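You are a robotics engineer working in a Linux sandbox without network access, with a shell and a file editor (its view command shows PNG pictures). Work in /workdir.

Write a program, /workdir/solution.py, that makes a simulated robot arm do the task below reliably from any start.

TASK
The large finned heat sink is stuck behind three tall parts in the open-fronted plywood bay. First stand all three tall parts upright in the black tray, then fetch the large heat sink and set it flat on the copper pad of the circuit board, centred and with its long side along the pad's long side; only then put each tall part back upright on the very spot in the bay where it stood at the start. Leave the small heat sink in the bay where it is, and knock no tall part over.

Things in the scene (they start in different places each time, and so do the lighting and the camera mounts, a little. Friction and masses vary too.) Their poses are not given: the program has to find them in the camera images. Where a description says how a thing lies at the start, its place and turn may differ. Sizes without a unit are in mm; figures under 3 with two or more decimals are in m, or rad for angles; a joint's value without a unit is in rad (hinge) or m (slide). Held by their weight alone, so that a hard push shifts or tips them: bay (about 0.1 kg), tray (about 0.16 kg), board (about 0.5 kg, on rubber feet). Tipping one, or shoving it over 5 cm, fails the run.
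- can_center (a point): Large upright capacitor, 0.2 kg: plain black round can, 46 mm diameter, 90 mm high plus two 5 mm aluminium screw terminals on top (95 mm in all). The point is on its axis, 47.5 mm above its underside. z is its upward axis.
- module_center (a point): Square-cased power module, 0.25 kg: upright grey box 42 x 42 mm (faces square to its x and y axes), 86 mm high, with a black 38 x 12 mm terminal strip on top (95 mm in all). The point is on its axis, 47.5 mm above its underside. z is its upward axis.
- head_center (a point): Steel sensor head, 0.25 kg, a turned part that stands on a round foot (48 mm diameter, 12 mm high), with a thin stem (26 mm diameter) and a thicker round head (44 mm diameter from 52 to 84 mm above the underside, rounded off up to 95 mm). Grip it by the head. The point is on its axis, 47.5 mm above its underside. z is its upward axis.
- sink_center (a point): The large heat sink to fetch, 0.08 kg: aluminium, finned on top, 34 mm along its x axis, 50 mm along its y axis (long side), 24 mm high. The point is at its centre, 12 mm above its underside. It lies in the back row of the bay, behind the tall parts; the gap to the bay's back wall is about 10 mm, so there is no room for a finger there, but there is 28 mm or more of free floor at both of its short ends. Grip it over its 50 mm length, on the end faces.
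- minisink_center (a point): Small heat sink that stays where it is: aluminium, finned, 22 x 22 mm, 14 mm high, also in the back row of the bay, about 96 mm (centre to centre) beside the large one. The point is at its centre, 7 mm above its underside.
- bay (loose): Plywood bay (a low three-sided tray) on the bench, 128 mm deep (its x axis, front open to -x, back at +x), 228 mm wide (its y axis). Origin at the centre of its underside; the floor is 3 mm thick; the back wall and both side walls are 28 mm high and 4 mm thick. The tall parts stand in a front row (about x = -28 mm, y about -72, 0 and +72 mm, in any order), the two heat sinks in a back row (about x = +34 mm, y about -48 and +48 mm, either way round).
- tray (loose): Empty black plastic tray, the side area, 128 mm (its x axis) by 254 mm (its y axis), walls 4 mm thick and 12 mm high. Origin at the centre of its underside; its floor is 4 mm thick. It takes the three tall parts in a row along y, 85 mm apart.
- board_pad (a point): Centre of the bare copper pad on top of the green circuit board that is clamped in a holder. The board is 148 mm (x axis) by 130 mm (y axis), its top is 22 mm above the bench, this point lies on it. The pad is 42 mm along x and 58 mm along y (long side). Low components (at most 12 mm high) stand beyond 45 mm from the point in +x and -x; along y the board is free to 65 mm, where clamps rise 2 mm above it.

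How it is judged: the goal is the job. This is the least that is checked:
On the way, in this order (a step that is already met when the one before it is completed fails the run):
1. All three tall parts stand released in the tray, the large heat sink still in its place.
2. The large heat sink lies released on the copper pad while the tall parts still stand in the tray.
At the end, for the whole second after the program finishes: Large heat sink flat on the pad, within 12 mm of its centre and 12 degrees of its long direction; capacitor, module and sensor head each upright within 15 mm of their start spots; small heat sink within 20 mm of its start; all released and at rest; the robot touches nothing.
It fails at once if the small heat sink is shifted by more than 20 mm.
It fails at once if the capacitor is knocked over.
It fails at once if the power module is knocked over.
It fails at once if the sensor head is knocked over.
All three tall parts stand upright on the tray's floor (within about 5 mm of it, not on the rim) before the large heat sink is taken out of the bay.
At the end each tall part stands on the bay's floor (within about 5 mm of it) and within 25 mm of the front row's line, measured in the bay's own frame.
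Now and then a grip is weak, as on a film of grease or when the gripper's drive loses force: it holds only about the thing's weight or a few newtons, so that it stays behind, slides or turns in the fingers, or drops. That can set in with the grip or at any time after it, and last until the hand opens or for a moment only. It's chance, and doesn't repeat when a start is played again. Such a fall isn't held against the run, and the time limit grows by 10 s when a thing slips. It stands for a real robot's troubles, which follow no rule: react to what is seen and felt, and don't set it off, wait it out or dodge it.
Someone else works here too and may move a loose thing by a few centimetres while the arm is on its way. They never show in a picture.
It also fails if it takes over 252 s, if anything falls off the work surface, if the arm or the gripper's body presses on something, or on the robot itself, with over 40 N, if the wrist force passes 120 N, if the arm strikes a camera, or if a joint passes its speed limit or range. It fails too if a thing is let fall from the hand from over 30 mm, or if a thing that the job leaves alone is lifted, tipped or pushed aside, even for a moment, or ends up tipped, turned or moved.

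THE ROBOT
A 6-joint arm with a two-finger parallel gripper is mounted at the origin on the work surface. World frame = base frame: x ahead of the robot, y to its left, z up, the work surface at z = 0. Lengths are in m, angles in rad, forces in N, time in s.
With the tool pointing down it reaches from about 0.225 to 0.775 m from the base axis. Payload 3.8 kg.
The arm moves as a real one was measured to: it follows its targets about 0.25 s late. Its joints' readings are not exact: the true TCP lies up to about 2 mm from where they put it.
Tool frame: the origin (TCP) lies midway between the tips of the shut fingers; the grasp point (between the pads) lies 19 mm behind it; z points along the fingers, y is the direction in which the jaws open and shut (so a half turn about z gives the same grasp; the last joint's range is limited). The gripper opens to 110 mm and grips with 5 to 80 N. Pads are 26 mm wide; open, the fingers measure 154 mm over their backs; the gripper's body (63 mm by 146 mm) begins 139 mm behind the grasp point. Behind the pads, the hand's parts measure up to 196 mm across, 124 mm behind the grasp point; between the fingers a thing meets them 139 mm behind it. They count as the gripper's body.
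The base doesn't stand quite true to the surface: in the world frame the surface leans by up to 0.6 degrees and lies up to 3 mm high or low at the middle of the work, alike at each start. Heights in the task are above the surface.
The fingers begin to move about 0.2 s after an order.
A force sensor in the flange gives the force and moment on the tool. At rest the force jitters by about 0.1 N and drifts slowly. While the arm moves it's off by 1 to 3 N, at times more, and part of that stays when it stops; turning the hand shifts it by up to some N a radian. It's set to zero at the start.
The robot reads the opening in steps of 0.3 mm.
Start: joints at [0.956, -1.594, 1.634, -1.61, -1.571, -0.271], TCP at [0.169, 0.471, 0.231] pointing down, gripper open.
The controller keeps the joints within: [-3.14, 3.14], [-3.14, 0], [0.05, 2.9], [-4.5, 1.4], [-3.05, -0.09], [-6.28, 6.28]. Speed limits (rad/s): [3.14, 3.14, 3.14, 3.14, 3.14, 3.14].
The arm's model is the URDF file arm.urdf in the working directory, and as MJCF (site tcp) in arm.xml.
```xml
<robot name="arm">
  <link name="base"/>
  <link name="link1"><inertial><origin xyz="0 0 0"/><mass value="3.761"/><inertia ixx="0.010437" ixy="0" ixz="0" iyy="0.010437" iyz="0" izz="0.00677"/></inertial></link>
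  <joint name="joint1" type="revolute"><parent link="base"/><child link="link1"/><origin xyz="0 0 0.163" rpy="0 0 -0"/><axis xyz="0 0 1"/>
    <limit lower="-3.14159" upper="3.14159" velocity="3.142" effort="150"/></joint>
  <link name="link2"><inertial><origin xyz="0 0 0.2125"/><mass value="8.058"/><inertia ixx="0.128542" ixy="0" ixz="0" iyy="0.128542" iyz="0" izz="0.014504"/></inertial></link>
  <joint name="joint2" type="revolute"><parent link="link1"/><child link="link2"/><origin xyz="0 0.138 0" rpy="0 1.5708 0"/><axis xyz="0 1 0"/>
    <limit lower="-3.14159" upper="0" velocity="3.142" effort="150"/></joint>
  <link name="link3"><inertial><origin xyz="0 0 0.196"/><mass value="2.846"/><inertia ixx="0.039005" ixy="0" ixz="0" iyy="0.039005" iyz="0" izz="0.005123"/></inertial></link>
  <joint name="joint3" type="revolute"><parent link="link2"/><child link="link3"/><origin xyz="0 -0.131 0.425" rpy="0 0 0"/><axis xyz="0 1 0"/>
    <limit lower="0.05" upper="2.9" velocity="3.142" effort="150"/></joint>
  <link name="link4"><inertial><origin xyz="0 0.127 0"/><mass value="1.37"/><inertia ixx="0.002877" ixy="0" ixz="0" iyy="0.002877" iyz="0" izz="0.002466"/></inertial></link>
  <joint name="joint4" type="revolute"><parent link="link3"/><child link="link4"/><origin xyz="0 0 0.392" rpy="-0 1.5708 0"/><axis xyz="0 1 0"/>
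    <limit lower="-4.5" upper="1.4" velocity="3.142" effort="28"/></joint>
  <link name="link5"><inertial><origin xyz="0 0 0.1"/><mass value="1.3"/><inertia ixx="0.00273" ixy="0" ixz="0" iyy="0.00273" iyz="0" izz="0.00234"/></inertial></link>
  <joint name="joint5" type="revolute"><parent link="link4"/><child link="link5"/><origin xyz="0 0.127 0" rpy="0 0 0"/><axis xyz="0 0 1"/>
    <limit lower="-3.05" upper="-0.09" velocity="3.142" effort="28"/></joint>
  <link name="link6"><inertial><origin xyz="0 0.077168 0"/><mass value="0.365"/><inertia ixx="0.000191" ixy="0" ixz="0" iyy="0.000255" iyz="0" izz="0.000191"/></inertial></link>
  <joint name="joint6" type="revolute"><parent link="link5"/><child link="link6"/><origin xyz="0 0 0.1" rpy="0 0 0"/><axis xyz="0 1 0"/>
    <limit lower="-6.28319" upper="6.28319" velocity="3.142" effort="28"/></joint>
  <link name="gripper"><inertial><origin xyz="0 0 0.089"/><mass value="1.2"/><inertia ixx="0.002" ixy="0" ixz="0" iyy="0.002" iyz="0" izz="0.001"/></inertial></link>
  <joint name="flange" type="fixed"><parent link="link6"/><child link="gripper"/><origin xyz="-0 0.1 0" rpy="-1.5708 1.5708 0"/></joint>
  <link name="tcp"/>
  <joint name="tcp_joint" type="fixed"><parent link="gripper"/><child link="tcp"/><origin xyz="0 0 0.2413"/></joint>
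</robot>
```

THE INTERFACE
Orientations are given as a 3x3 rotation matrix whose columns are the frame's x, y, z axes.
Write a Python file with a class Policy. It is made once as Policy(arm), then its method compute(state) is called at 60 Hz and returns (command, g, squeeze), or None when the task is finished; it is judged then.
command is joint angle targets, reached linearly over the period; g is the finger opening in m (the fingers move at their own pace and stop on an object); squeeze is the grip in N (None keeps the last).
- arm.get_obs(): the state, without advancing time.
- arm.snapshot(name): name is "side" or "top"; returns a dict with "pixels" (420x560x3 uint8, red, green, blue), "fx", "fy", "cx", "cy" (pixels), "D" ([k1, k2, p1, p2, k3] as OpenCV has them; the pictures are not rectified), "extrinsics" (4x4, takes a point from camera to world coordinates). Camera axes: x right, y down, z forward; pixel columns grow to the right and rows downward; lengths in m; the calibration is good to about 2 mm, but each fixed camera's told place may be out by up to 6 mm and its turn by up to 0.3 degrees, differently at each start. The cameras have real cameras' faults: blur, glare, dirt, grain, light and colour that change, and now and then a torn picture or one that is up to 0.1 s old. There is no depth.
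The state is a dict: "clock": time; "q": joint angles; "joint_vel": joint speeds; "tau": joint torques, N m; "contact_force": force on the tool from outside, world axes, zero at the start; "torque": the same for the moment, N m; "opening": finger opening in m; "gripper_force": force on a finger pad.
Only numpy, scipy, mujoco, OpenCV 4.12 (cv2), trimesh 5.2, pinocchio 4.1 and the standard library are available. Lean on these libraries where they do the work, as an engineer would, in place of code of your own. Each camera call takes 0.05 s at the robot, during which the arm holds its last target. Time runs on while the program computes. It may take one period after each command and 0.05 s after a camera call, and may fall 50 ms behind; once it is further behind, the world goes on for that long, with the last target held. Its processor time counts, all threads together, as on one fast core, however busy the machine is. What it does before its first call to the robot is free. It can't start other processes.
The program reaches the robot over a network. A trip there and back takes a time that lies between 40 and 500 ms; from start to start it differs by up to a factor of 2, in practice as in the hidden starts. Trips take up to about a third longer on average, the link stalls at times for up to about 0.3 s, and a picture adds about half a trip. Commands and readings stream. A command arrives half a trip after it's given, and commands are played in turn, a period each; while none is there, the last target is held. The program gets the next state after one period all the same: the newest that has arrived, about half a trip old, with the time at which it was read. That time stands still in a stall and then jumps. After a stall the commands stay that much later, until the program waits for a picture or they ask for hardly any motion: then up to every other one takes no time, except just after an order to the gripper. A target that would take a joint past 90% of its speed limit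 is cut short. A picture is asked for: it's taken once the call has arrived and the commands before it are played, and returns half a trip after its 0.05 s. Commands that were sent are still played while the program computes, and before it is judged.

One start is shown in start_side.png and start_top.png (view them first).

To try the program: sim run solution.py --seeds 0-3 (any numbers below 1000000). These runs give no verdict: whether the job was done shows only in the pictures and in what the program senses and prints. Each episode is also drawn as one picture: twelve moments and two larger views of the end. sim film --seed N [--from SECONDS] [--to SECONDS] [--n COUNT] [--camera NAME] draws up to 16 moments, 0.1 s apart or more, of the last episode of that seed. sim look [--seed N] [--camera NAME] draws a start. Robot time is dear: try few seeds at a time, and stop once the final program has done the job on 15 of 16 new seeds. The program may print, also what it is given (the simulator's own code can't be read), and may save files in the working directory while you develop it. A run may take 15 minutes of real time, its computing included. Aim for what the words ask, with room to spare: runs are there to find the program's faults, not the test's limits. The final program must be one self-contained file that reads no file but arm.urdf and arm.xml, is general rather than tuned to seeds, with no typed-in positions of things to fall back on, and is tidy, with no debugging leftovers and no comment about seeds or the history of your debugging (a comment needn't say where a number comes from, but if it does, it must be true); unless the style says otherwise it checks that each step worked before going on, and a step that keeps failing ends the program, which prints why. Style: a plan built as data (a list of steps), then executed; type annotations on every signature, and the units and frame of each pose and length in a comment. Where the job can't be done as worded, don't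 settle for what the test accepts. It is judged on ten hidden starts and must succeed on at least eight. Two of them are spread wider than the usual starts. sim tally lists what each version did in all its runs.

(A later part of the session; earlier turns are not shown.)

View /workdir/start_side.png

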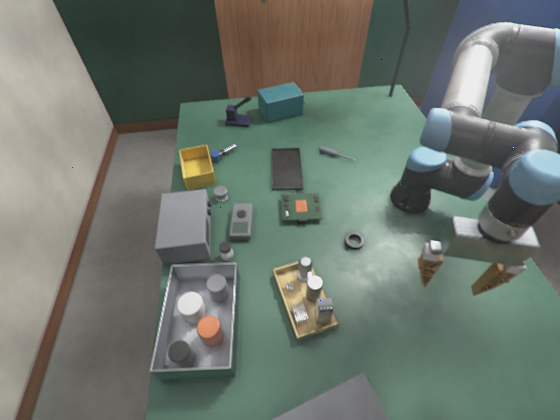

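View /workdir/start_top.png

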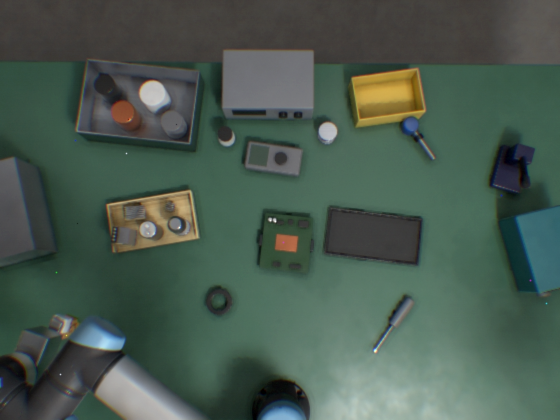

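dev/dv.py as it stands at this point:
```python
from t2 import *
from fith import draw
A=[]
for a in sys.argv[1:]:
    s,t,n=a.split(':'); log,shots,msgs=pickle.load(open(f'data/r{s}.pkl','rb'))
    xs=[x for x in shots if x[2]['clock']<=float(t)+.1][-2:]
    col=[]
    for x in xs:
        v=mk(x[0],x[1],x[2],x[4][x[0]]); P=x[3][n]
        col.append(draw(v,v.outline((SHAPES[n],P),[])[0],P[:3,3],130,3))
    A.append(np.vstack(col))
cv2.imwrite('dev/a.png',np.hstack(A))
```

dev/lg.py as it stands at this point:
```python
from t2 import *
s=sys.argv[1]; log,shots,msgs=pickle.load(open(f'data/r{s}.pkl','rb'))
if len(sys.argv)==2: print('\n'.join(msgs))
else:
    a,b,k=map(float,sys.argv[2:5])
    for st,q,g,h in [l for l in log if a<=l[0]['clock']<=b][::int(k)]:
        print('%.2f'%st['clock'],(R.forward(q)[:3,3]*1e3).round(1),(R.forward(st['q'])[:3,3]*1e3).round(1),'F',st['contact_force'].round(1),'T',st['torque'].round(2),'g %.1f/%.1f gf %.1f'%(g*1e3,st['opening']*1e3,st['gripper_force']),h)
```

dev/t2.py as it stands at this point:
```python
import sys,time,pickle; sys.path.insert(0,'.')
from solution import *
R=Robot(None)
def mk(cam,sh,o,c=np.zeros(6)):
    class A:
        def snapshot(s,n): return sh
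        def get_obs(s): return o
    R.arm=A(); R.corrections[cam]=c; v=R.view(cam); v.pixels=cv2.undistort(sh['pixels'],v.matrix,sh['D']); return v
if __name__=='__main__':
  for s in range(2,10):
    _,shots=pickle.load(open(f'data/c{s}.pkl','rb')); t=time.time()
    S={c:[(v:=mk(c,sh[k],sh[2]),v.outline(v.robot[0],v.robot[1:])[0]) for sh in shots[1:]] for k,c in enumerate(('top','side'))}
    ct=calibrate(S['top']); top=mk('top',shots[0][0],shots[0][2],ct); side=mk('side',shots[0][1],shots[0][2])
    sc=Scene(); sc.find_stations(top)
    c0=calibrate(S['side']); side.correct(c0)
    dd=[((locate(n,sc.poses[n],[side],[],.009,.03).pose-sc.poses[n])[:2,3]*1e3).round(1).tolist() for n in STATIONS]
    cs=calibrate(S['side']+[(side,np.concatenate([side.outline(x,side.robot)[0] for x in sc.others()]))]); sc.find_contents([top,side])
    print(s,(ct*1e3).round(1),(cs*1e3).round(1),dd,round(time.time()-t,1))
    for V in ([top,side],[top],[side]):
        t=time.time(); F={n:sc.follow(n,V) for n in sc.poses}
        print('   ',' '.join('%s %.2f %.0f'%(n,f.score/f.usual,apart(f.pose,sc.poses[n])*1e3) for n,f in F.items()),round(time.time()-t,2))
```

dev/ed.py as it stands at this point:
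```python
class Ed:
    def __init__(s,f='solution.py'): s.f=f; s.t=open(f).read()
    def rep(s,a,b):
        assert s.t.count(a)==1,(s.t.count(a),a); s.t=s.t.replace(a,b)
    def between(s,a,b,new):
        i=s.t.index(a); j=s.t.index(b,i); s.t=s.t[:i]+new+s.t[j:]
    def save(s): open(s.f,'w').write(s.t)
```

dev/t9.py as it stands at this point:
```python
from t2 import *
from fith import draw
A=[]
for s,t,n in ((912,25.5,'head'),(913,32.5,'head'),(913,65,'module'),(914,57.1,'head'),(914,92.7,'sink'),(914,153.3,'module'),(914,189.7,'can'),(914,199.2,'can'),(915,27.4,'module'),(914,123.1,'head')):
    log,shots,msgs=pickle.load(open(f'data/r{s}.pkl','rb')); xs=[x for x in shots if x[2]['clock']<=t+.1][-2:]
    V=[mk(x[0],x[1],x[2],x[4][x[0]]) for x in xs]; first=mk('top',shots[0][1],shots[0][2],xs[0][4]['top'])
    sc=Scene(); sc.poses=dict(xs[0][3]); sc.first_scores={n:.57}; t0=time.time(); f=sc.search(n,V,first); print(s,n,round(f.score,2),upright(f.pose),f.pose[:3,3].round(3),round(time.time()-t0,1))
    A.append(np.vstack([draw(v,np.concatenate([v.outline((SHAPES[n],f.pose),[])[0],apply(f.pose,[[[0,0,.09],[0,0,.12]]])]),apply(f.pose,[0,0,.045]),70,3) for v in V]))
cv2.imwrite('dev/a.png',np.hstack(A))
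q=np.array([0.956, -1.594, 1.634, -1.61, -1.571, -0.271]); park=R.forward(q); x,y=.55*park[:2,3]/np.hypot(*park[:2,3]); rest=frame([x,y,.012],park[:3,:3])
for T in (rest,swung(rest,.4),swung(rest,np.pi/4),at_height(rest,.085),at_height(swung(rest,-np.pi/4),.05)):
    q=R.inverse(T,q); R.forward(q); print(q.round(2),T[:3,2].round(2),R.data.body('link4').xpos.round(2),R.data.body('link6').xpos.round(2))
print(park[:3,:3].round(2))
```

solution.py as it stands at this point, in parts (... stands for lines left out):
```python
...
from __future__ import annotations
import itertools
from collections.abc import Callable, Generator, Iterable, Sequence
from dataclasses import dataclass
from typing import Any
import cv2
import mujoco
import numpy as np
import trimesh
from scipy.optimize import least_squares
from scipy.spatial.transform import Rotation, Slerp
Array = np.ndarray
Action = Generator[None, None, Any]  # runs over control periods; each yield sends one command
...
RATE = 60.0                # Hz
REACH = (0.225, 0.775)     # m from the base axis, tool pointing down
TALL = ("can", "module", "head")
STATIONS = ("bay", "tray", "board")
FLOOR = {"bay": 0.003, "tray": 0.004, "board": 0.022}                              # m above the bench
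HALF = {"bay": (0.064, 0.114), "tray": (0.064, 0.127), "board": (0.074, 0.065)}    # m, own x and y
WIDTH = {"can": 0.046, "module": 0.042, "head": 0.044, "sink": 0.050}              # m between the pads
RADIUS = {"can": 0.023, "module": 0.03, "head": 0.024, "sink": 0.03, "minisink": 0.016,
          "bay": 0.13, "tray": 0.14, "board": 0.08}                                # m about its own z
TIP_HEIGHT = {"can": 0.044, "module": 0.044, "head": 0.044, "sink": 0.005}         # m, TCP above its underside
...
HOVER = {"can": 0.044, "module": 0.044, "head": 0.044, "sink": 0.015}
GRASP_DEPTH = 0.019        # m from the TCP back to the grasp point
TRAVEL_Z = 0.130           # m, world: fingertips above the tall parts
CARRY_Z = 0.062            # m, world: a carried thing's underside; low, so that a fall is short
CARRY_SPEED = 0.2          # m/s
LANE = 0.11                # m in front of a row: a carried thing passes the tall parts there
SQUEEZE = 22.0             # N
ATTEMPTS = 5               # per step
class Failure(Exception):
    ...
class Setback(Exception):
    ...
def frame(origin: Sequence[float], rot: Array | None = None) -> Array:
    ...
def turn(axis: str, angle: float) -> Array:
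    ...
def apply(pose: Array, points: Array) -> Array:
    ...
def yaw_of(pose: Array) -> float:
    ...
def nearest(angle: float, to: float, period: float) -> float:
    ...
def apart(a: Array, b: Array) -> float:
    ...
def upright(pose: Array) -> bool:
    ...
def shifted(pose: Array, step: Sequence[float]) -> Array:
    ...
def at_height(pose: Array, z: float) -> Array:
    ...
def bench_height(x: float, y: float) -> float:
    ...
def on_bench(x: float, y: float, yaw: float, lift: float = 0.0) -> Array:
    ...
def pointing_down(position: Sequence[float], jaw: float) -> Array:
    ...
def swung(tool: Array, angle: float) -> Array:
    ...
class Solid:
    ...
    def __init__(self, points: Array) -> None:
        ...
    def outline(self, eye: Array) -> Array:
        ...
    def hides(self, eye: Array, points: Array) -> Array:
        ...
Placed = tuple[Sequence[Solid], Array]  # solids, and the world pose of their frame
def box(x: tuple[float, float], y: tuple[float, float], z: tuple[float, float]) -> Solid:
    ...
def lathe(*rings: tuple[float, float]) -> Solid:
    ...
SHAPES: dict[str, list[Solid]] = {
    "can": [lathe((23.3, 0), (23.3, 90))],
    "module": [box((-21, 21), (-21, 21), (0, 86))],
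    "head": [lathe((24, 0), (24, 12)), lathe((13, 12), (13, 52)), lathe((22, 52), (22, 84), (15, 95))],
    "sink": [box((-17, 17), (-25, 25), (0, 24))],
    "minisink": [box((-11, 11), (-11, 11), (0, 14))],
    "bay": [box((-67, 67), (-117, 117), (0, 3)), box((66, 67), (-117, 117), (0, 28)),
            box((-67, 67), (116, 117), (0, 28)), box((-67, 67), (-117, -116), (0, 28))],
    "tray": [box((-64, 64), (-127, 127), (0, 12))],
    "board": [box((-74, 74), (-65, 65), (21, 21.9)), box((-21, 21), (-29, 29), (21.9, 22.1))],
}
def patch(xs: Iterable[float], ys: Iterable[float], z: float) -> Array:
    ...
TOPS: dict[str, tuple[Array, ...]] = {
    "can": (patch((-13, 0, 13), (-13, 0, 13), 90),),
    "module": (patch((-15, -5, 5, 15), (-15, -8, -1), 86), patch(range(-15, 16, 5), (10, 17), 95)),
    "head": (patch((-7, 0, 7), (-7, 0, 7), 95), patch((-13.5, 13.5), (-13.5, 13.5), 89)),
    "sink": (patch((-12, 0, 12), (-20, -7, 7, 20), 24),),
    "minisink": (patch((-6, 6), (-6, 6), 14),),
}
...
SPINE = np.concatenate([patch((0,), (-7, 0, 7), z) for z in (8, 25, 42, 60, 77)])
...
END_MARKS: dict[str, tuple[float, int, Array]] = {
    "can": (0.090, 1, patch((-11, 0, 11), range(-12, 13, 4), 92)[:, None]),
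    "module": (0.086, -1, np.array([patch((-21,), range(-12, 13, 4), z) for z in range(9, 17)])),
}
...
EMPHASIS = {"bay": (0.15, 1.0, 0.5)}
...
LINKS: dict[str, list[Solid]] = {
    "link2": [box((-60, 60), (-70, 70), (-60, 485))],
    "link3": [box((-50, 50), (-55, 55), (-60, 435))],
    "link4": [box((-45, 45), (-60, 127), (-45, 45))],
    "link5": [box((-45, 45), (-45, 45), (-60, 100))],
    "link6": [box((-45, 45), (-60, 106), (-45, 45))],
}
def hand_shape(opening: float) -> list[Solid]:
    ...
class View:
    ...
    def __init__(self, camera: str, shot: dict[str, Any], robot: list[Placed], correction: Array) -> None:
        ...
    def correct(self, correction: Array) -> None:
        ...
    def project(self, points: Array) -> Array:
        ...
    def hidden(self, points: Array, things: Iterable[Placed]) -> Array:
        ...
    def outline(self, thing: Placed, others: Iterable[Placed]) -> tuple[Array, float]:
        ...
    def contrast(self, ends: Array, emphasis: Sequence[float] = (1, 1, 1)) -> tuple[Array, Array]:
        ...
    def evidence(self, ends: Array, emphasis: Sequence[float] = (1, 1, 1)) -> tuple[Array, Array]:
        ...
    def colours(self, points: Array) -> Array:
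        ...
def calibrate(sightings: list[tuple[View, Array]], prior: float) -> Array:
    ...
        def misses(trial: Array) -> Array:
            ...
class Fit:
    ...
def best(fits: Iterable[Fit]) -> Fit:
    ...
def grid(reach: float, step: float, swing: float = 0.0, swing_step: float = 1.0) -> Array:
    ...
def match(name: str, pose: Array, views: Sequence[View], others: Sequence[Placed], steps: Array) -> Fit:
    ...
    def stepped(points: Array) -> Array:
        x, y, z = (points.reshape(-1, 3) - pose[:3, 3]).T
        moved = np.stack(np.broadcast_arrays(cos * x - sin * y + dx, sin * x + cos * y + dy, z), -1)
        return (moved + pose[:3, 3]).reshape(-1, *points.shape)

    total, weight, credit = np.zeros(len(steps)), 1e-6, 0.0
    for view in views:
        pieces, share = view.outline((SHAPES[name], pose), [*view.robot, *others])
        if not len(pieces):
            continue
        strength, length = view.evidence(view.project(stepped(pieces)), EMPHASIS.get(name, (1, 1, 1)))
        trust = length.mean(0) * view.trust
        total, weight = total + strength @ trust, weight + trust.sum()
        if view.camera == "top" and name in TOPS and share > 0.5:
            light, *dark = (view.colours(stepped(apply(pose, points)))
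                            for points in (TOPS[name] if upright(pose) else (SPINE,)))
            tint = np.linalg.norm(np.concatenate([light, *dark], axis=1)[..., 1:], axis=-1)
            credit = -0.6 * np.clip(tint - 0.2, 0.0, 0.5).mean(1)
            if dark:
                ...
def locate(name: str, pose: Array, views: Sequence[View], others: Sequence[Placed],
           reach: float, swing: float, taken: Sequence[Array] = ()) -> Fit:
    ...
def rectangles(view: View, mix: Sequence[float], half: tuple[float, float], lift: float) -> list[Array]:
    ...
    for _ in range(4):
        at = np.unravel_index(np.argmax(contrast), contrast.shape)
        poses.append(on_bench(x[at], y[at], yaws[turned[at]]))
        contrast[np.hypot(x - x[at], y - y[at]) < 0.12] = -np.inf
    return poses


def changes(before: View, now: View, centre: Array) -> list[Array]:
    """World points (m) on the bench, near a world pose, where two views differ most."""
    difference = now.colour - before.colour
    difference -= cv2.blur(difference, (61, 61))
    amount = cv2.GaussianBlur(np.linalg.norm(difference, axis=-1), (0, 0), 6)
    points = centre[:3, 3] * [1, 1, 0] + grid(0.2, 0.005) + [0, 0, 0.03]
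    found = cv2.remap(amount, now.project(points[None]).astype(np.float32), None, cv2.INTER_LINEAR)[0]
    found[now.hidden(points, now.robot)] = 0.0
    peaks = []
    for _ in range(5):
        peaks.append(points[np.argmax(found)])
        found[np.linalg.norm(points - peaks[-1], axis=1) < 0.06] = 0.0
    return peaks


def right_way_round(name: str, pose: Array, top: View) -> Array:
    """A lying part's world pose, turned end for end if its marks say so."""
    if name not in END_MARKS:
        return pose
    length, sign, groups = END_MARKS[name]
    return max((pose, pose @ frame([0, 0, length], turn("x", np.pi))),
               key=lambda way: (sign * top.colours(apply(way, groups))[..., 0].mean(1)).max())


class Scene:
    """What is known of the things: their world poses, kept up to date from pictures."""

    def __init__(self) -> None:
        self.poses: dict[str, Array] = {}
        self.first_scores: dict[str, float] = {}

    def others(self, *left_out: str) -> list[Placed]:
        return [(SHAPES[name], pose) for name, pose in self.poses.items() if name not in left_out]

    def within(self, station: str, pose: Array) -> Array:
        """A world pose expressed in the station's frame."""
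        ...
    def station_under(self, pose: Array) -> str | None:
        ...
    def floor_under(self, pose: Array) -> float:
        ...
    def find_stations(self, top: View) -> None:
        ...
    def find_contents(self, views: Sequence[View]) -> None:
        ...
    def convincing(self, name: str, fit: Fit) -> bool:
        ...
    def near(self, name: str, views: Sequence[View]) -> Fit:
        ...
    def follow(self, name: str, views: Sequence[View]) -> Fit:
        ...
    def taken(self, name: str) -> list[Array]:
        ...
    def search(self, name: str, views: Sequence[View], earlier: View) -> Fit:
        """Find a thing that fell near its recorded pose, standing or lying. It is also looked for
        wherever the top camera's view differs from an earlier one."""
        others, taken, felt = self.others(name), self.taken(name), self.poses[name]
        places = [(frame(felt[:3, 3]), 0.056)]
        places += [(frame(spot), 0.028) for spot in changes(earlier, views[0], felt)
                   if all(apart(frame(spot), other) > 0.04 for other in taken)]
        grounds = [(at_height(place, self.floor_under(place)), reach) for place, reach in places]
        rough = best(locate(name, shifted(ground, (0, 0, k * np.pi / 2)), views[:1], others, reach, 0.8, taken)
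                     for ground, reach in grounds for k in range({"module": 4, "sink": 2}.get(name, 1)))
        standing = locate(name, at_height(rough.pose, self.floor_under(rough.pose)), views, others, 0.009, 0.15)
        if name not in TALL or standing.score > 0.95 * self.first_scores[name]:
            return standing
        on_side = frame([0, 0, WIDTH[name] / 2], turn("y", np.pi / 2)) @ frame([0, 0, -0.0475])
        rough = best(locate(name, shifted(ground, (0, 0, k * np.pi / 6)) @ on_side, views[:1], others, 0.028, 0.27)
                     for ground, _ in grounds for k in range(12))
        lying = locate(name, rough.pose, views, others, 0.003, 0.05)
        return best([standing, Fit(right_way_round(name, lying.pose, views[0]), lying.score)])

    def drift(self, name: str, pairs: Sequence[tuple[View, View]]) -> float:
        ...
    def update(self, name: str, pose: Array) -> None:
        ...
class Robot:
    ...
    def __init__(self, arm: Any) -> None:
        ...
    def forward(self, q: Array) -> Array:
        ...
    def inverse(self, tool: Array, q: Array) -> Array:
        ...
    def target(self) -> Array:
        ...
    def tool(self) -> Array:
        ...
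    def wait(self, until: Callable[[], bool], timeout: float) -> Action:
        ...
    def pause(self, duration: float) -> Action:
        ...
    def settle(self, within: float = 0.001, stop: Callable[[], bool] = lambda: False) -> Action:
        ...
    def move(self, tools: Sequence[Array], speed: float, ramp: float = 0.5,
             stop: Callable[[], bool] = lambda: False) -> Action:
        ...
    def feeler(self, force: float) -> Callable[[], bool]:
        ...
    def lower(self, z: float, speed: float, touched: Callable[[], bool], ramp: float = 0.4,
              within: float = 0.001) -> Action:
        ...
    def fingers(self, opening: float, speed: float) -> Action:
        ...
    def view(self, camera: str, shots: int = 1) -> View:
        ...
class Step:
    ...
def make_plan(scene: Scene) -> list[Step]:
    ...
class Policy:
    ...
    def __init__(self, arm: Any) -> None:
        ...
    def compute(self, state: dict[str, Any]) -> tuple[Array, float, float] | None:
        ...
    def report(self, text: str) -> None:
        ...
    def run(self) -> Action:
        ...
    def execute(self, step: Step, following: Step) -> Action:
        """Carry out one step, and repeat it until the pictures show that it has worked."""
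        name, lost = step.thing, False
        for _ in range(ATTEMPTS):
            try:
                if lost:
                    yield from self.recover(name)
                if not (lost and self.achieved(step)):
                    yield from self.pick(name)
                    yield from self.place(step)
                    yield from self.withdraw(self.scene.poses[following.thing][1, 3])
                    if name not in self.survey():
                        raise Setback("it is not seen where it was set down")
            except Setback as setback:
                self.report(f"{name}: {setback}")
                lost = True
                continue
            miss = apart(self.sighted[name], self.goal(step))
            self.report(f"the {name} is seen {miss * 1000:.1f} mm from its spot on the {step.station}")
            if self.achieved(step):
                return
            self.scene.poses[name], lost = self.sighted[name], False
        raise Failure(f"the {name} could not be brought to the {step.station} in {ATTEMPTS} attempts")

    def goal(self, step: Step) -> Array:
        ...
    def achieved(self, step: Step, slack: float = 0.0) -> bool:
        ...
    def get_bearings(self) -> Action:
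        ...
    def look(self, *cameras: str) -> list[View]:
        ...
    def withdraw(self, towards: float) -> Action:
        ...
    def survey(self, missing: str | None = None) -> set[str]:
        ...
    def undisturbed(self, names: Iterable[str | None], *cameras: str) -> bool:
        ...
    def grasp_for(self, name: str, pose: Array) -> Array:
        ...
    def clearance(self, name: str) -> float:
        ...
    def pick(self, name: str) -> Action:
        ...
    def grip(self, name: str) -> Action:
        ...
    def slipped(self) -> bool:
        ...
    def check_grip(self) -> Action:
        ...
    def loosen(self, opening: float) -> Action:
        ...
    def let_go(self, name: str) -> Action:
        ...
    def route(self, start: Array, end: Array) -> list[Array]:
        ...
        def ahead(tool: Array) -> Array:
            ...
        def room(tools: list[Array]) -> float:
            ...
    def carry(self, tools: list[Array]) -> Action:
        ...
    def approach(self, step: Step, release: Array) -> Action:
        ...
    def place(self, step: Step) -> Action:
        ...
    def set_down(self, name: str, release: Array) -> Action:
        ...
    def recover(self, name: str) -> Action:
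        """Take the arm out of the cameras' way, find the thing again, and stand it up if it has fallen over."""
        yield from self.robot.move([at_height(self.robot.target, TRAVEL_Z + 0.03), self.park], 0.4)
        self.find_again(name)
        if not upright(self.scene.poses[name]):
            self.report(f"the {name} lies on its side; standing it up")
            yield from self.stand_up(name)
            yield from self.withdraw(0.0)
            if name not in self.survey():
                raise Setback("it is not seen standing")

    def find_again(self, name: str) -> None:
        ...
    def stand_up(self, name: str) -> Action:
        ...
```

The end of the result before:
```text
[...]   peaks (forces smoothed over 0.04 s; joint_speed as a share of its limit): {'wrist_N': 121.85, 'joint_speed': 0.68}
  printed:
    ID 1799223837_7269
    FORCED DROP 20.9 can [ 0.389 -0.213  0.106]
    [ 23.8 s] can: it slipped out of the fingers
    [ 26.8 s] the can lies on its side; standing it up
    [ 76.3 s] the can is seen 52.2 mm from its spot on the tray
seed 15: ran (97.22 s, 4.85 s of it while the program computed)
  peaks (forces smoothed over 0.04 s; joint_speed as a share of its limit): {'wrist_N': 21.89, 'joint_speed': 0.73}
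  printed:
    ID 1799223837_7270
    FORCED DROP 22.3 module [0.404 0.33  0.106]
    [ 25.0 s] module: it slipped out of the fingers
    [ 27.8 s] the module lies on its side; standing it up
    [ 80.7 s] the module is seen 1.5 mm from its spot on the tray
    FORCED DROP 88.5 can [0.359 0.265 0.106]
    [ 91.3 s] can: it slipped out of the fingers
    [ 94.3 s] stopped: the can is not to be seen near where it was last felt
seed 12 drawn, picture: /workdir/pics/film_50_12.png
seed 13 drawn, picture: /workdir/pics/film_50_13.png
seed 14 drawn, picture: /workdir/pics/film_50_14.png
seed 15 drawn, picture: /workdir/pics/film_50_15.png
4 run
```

```bash
cd /workdir; for s in 12 13 14 15; do cp data/r$s.pkl data/r8$s.pkl; done; python dev/dv.py 12:190.3:sink 13:63.4:module 13:97.9:module 14:62:can 14:76.3:can 15:94.3:can; python dev/lg.py 14 | grep can; sim film --seed 14 --from 38 --to 72 --n 16;  sim film --seed 13 --from 72 --to 94 --n 16
```

View /workdir/dev/a.png

```text
12.9 can sc 0.54 r 0.97 d [1. 0.] cpu 0.03
14.5 DRIFT can ['side'] 0.0
27.7 can sc 0.70 r 1.26 d [-0.5  1. ] cpu 0.02
45.6 can sc 0.69 r 1.25 d [-0.5  1. ] cpu 0.02
57.1 can sc 0.70 r 1.27 d [-0.5  1. ] cpu 0.02
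77.8 can sc 0.70 r 1.28 d [-0.5  1. ] cpu 0.03
92.7 can sc 0.69 r 1.25 d [-0.5  1. ] cpu 0.02
112.1 can sc 0.69 r 1.25 d [-0.5  1. ] cpu 0.02
123.1 can sc 0.70 r 1.27 d [-0.5  1. ] cpu 0.02
142.6 can sc 0.69 r 1.25 d [-0.5  1. ] cpu 0.02
153.3 can sc 0.66 r 1.20 d [ 0.  -4.5] cpu 0.05
171.6 can sc 0.70 r 1.26 d [-0.5 -3.5] cpu 0.02
173.4 DRIFT can ['side'] 0.0
193.4 DRIFT can ['side'] 0.0
202.4 DRIFT can ['side'] 0.0
214.4 DRIFT can ['side'] 0.0
226.7 DRIFT can ['side'] 0.0
picture: /workdir/pics/part_3_14.png
picture: /workdir/pics/part_4_13.png
```

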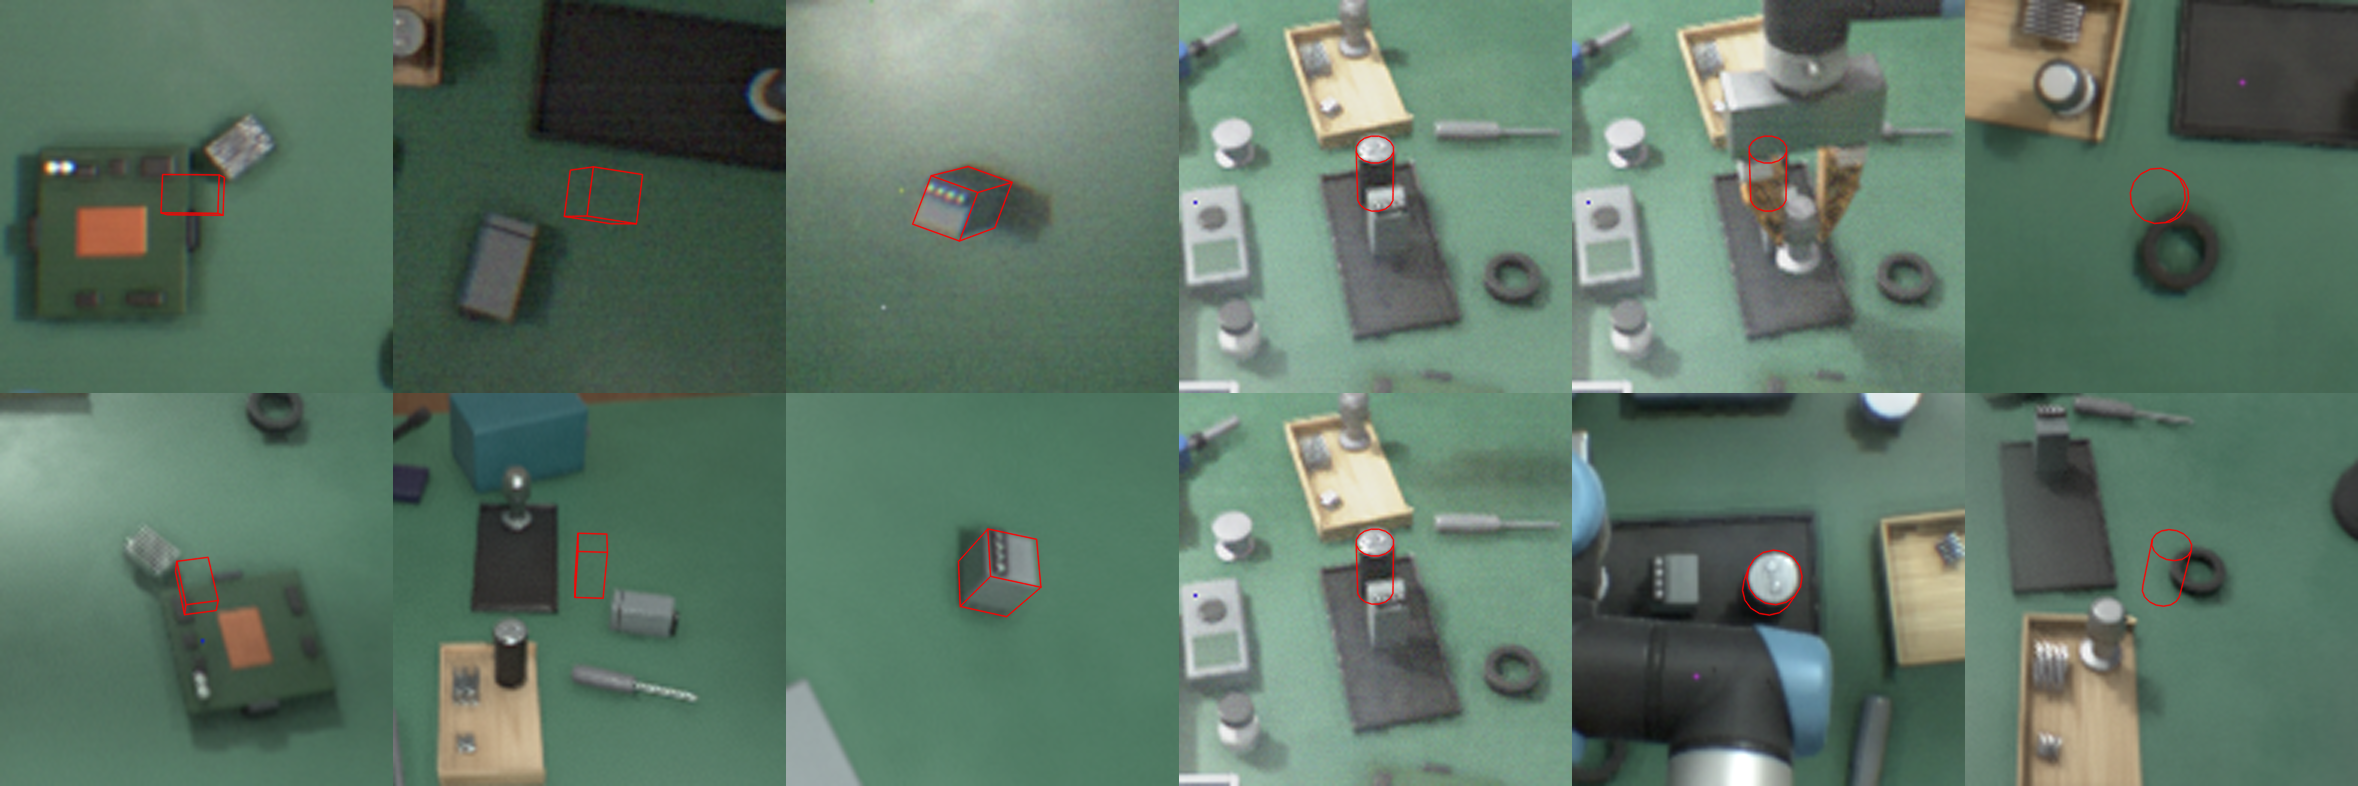

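View /workdir/pics/part_3_14.png

```bash
cd /workdir; python dev/lg.py 13 | grep module | tail -4; python - <<'E'
import sys; sys.path.insert(0,'dev')
from t2 import *
log,shots,msgs=pickle.load(open('data/r815.pkl','rb')); cv2.imwrite('dev/b.png',np.hstack([shots[-2][1]['pixels'],shots[-1][1]['pixels']])[...,::-1])
log,shots,msgs=pickle.load(open('data/r812.pkl','rb')); xs=shots[-2:]
V=[mk(x[0],x[1],x[2],x[4][x[0]]) for x in xs]; first=mk('top',shots[0][1],shots[0][2],xs[0][4]['top'])
sc=Scene(); sc.poses=dict(xs[0][3]); f=sc.search('sink',V,first); print(f,sc.poses['sink'][:3,3],changes(first,V[0],sc.poses['sink']))
p=on_bench(.58,.245,.6)
for v in (V,V[:1]): f=locate('sink',p,v,[],.03,.8); print(f.score,f.pose[:3,3],yaw_of(f.pose))
print(V[0].colours(apply(f.pose,TOPS['sink'][0])[None]).round(2))
E
sim film --seed 14 --from 68 --to 79.5 --n 12 --camera top
```

View /workdir/dev/b.png

View /workdir/pics/film_50_14.png

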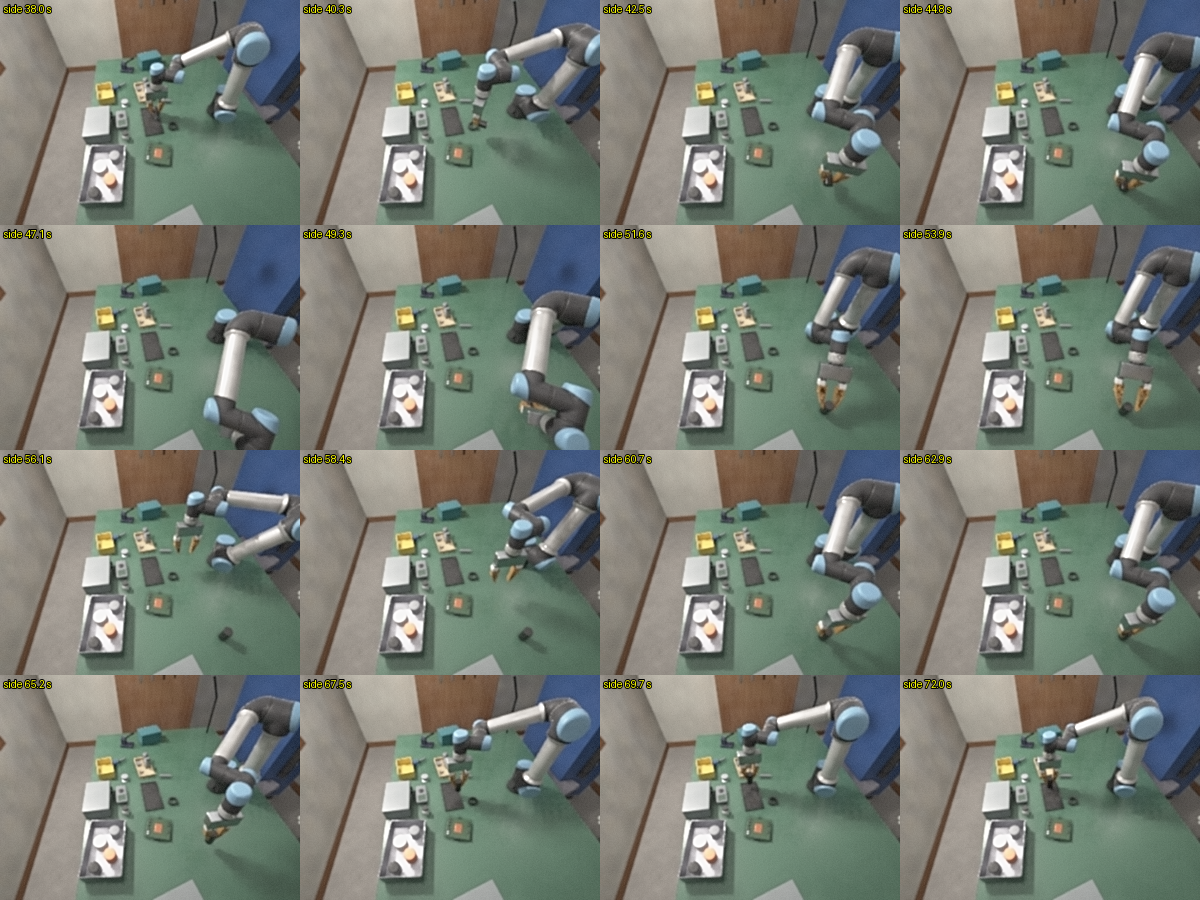

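```text
50.7 DRIFT module ['side'] 0.0
95.2 module sc 0.39 r 0.71 d [0.5 3.5] cpu 0.27
96.6 module sc 0.39 r 0.71 d [0.  3.5] cpu 0.24
97.9 module sc 0.38 r 0.70 d [0.5 3. ] cpu 0.18
Fit(pose=array([[ 0.99875026,  0.04997917,  0.        ,  0.22161547],
       [-0.04997917,  0.99875026,  0.        ,  0.56710417],
       [ 0.        ,  0.        ,  1.        ,  0.00312965],
       [ 0.        ,  0.        ,  0.        ,  1.        ]]), score=0.34681241170466603) [0.43911547 0.33210417 0.00286015] [array([0.47411547, 0.30210417, 0.03      ]), array([0.24411547, 0.42710417, 0.03      ]), array([0.25411547, 0.53210417, 0.03      ]), array([0.40411547, 0.39710417, 0.03      ]), array([0.27911547, 0.47710417, 0.03      ])]
-0.03544773449129561 [0.591     0.28      0.0029075] 0.8999999999999999
-0.02466500347258127 [0.5565    0.2785    0.0029075] -0.29999999999999993
[[[ 4.99 -0.38  0.05]
  [ 5.01 -0.37  0.04]
  [ 5.   -0.36  0.06]
  [ 4.99 -0.36  0.04]
  [ 5.   -0.38  0.03]
  [ 5.   -0.38  0.04]
  [ 5.01 -0.35  0.03]
  [ 5.02 -0.34  0.04]
  [ 5.   -0.37  0.05]
  [ 5.   -0.38  0.03]
  [ 5.   -0.36  0.04]
  [ 5.01 -0.35  0.04]]]
picture: /workdir/pics/part_5_14.png
```

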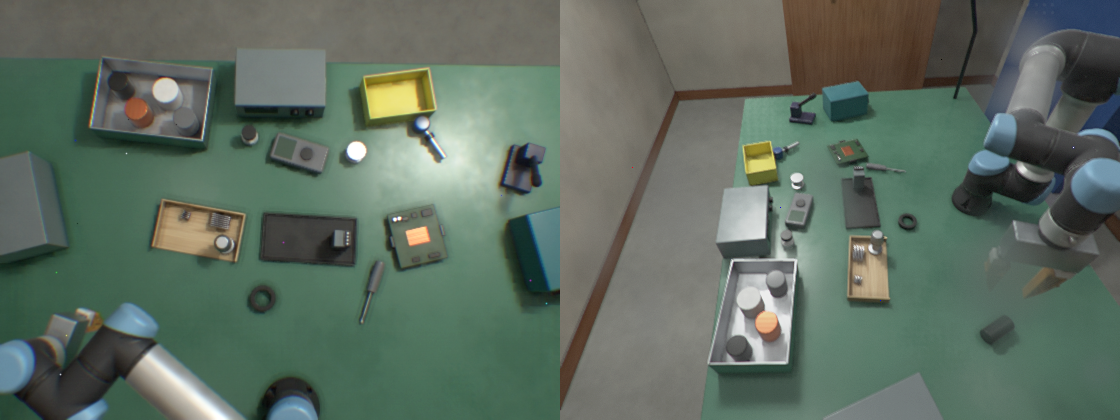

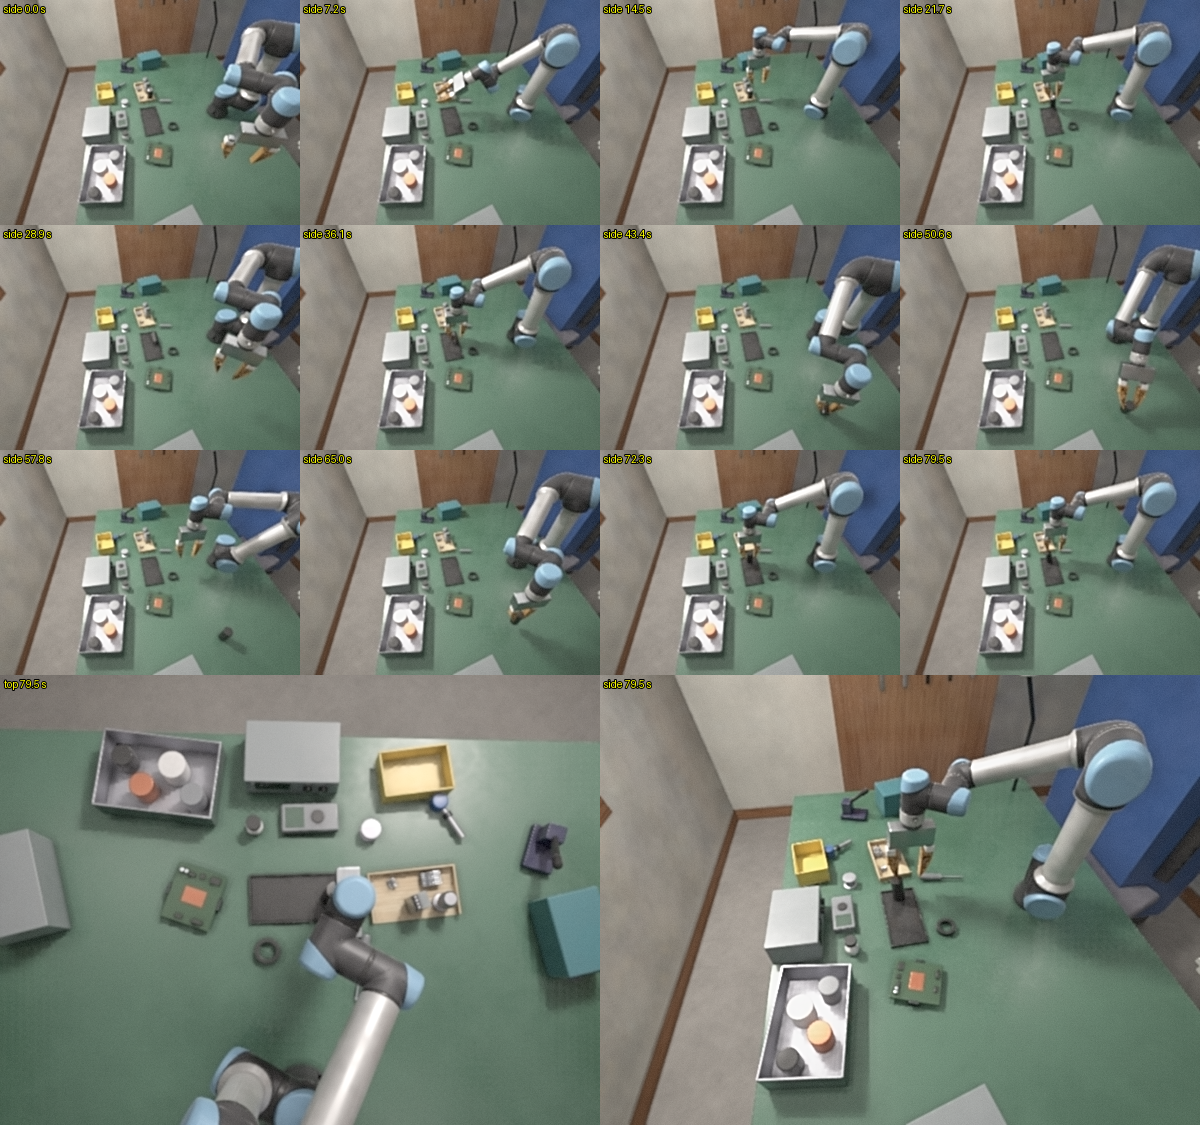

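```bash
cd /workdir; python - <<'E'
import sys; sys.path.insert(0,'dev')
from ed import Ed
e=Ed(); rep,between=e.rep,e.between
between('def changes(','class Scene:','''def changes(before: View, now: View, centre: Array) -> list[Array]:
    """World points (m) on the bench, near a world pose, where two views differ most, clear of the robot."""
    difference = now.colour - before.colour
    difference -= cv2.blur(difference, (61, 61))
    amount = cv2.GaussianBlur(np.linalg.norm(difference, axis=-1), (0, 0), 6)
    line = np.arange(-0.3, 0.301, 0.006)  # m
    points = np.stack(np.meshgrid(centre[0, 3] + line, centre[1, 3] + line, 0.03), -1)[:, :, 0]
    found = cv2.remap(amount, now.project(points).astype(np.float32), None, cv2.INTER_LINEAR)
    covered = now.hidden(points.reshape(-1, 3), [*before.robot, *now.robot]).reshape(found.shape)
    found[cv2.dilate(covered.astype(np.uint8), np.ones((15, 15))) > 0] = 0.0
    peaks = []
    for _ in range(6):
        peaks.append(points[np.unravel_index(np.argmax(found), found.shape)])
        found[np.linalg.norm(points - peaks[-1], axis=-1) < 0.06] = 0.0
    return peaks


def right_way_round(name: str, pose: Array, views: Sequence[View]) -> Array:
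    """A lying part's world pose, turned end for end if its marks say so."""
    if name not in END_MARKS:
        return pose
    length, sign, groups = END_MARKS[name]

    def marked(way: Array) -> float:
        colours = [view.colours(apply(way, groups)).mean(1) for view in views]
        return sum(view.trust * (sign * colour[:, 0] - 2 * tint(colour)).max() for view, colour in zip(views, colours))

    return max(pose, pose @ frame([0, 0, length], turn("x", np.pi)), key=marked)


''')
rep('right_way_round(name, lying.pose, views[0])','right_way_round(name, lying.pose, views)')
rep('''            tint = np.linalg.norm(np.concatenate([light, *dark], axis=1)[..., 1:], axis=-1)
            credit = -0.6 * np.clip(tint - 0.2, 0.0, 0.5).mean(1)
''','''            credit = -0.6 * tint(np.concatenate([light, *dark], axis=1)).mean(1)
''')
rep('''def grid(''','''def tint(colours: Array) -> Array:
    """How far colours (..., 3) are from any grey, 0..0.5."""
    return np.clip(np.linalg.norm(colours[..., 1:], axis=-1) - 0.2, 0.0, 0.5)


def grid(''')
rep('''            if name not in self.survey():
                raise Setback("it is not seen standing")
''','''            self.find_again(name)
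            if not upright(self.scene.poses[name]):
                raise Setback("it fell over again")
            if name == "can":
                lid, body = (self.surveyed["side"].colours(apply(self.scene.poses[name], points)[None])[..., 0].mean()
                             for points in (TOPS["can"][0], TOPS["can"][0] * [1, 1, 0.2]))
                if lid < body + 0.2:
                    raise Failure("the can stands upside down: its bright lid is not on top")
''')
e.save()
E
sed -i "s/for s,t,n in ((912/for s,t,n in ((812,190.3,'sink'),(812,57.2,'module'),(812,123.5,'can'),(813,97.9,'module'),(813,63.4,'module'),(815,27.8,'module'),(912/; s/,(914,123.1,'head'))/)/; s/,70,3)/,60,2.5*2\/2 and 2)/" dev/t9.py; OMP_NUM_THREADS=1 python dev/t9.py | head -15; python - <<'E'
import sys; sys.path.insert(0,'dev')
from t2 import *
log,shots,msgs=pickle.load(open('data/r812.pkl','rb')); xs=shots[-2:]
V=[mk(x[0],x[1],x[2],x[4][x[0]]) for x in xs]
for v in (V,V[:1],V[1:]): f=locate('sink',on_bench(.474,.3,.6),v,[],.03,.8); print(f.score,f.pose[:3,3],yaw_of(f.pose))
print(V[0].colours(apply(f.pose,TOPS['sink'][0])[None]).round(2))
for x in shots:
    if x[0]=='side' and x[3] and upright(x[3]['can']):
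        v=mk(x[0],x[1],x[2],x[4][x[0]]); print(round(x[2]['clock']),[round(float(v.colours(apply(x[3]['can'],p)[None])[...,0].mean()),2) for p in (TOPS['can'][0],TOPS['can'][0]*[1,1,.2])],end=' ')
E
```

View /workdir/dev/a.png

```text
812 sink 0.54 True [0.482 0.291 0.003] 0.7
812 module 0.63 False [ 0.411 -0.08   0.022] 3.5
812 can 0.63 False [ 0.387 -0.283  0.024] 1.4
813 module 0.4 True [0.189 0.526 0.003] 3.6
813 module 0.58 False [ 0.336 -0.256  0.021] 2.4
815 module 0.6 False [0.334 0.234 0.023] 3.2
912 head 0.52 False [ 0.414 -0.007  0.023] 3.0
913 head 0.62 True [ 0.347 -0.483 -0.   ] 0.1
913 module 0.61 False [ 0.392 -0.146  0.022] 3.3
914 head 0.6 True [ 0.495 -0.356  0.004] 0.1
914 sink 0.55 True [ 0.391 -0.092  0.001] 0.4
914 module 0.54 True [ 0.495 -0.029  0.006] 2.4
914 can 0.58 False [ 0.599 -0.177  0.024] 1.3
914 can 0.55 False [ 0.517 -0.257  0.027] 1.6
915 module 0.54 False [0.293 0.273 0.023] 4.3
0.5437805030538136 [0.4815   0.291    0.002835] 0.7
0.5975930361234418 [0.4815   0.2915   0.002835] 0.7
0.4235136498668823 [0.48     0.288    0.002835] 0.8166666666666665
[[[ 5.08 -0.17 -0.08]
  [ 5.1  -0.01  0.04]
  [ 5.02 -0.11 -0.07]
  [ 5.07 -0.16 -0.02]
  [ 5.21 -0.09 -0.05]
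  [ 5.1   0.03  0.06]
  [ 4.97  0.03 -0.  ]
  [ 5.12  0.02  0.09]
  [ 5.13 -0.07  0.03]
  [ 5.02  0.04  0.07]
  [ 5.06 -0.02  0.01]
  [ 5.09  0.04  0.14]]]
13 [5.56, 5.13] 15 [5.56, 5.12] 26 [5.57, 5.25] 28 [5.56, 5.17] 38 [5.54, 5.11] 44 [5.57, 5.26] 46 [5.57, 5.16] 57 [5.56, 4.44] 88 [5.56, 4.49] 90 [5.57, 4.53] 103 [5.55, 4.43] 110 [5.56, 4.53] 111 [5.57, 4.59] 124 [5.21, 5.21] 154 [5.18, 4.3] 157 [5.15, 4.3] 170 [5.02, 5.11] 176 [5.51, 4.36] 178 [5.51, 4.29] 190 [5.53, 4.43]
```

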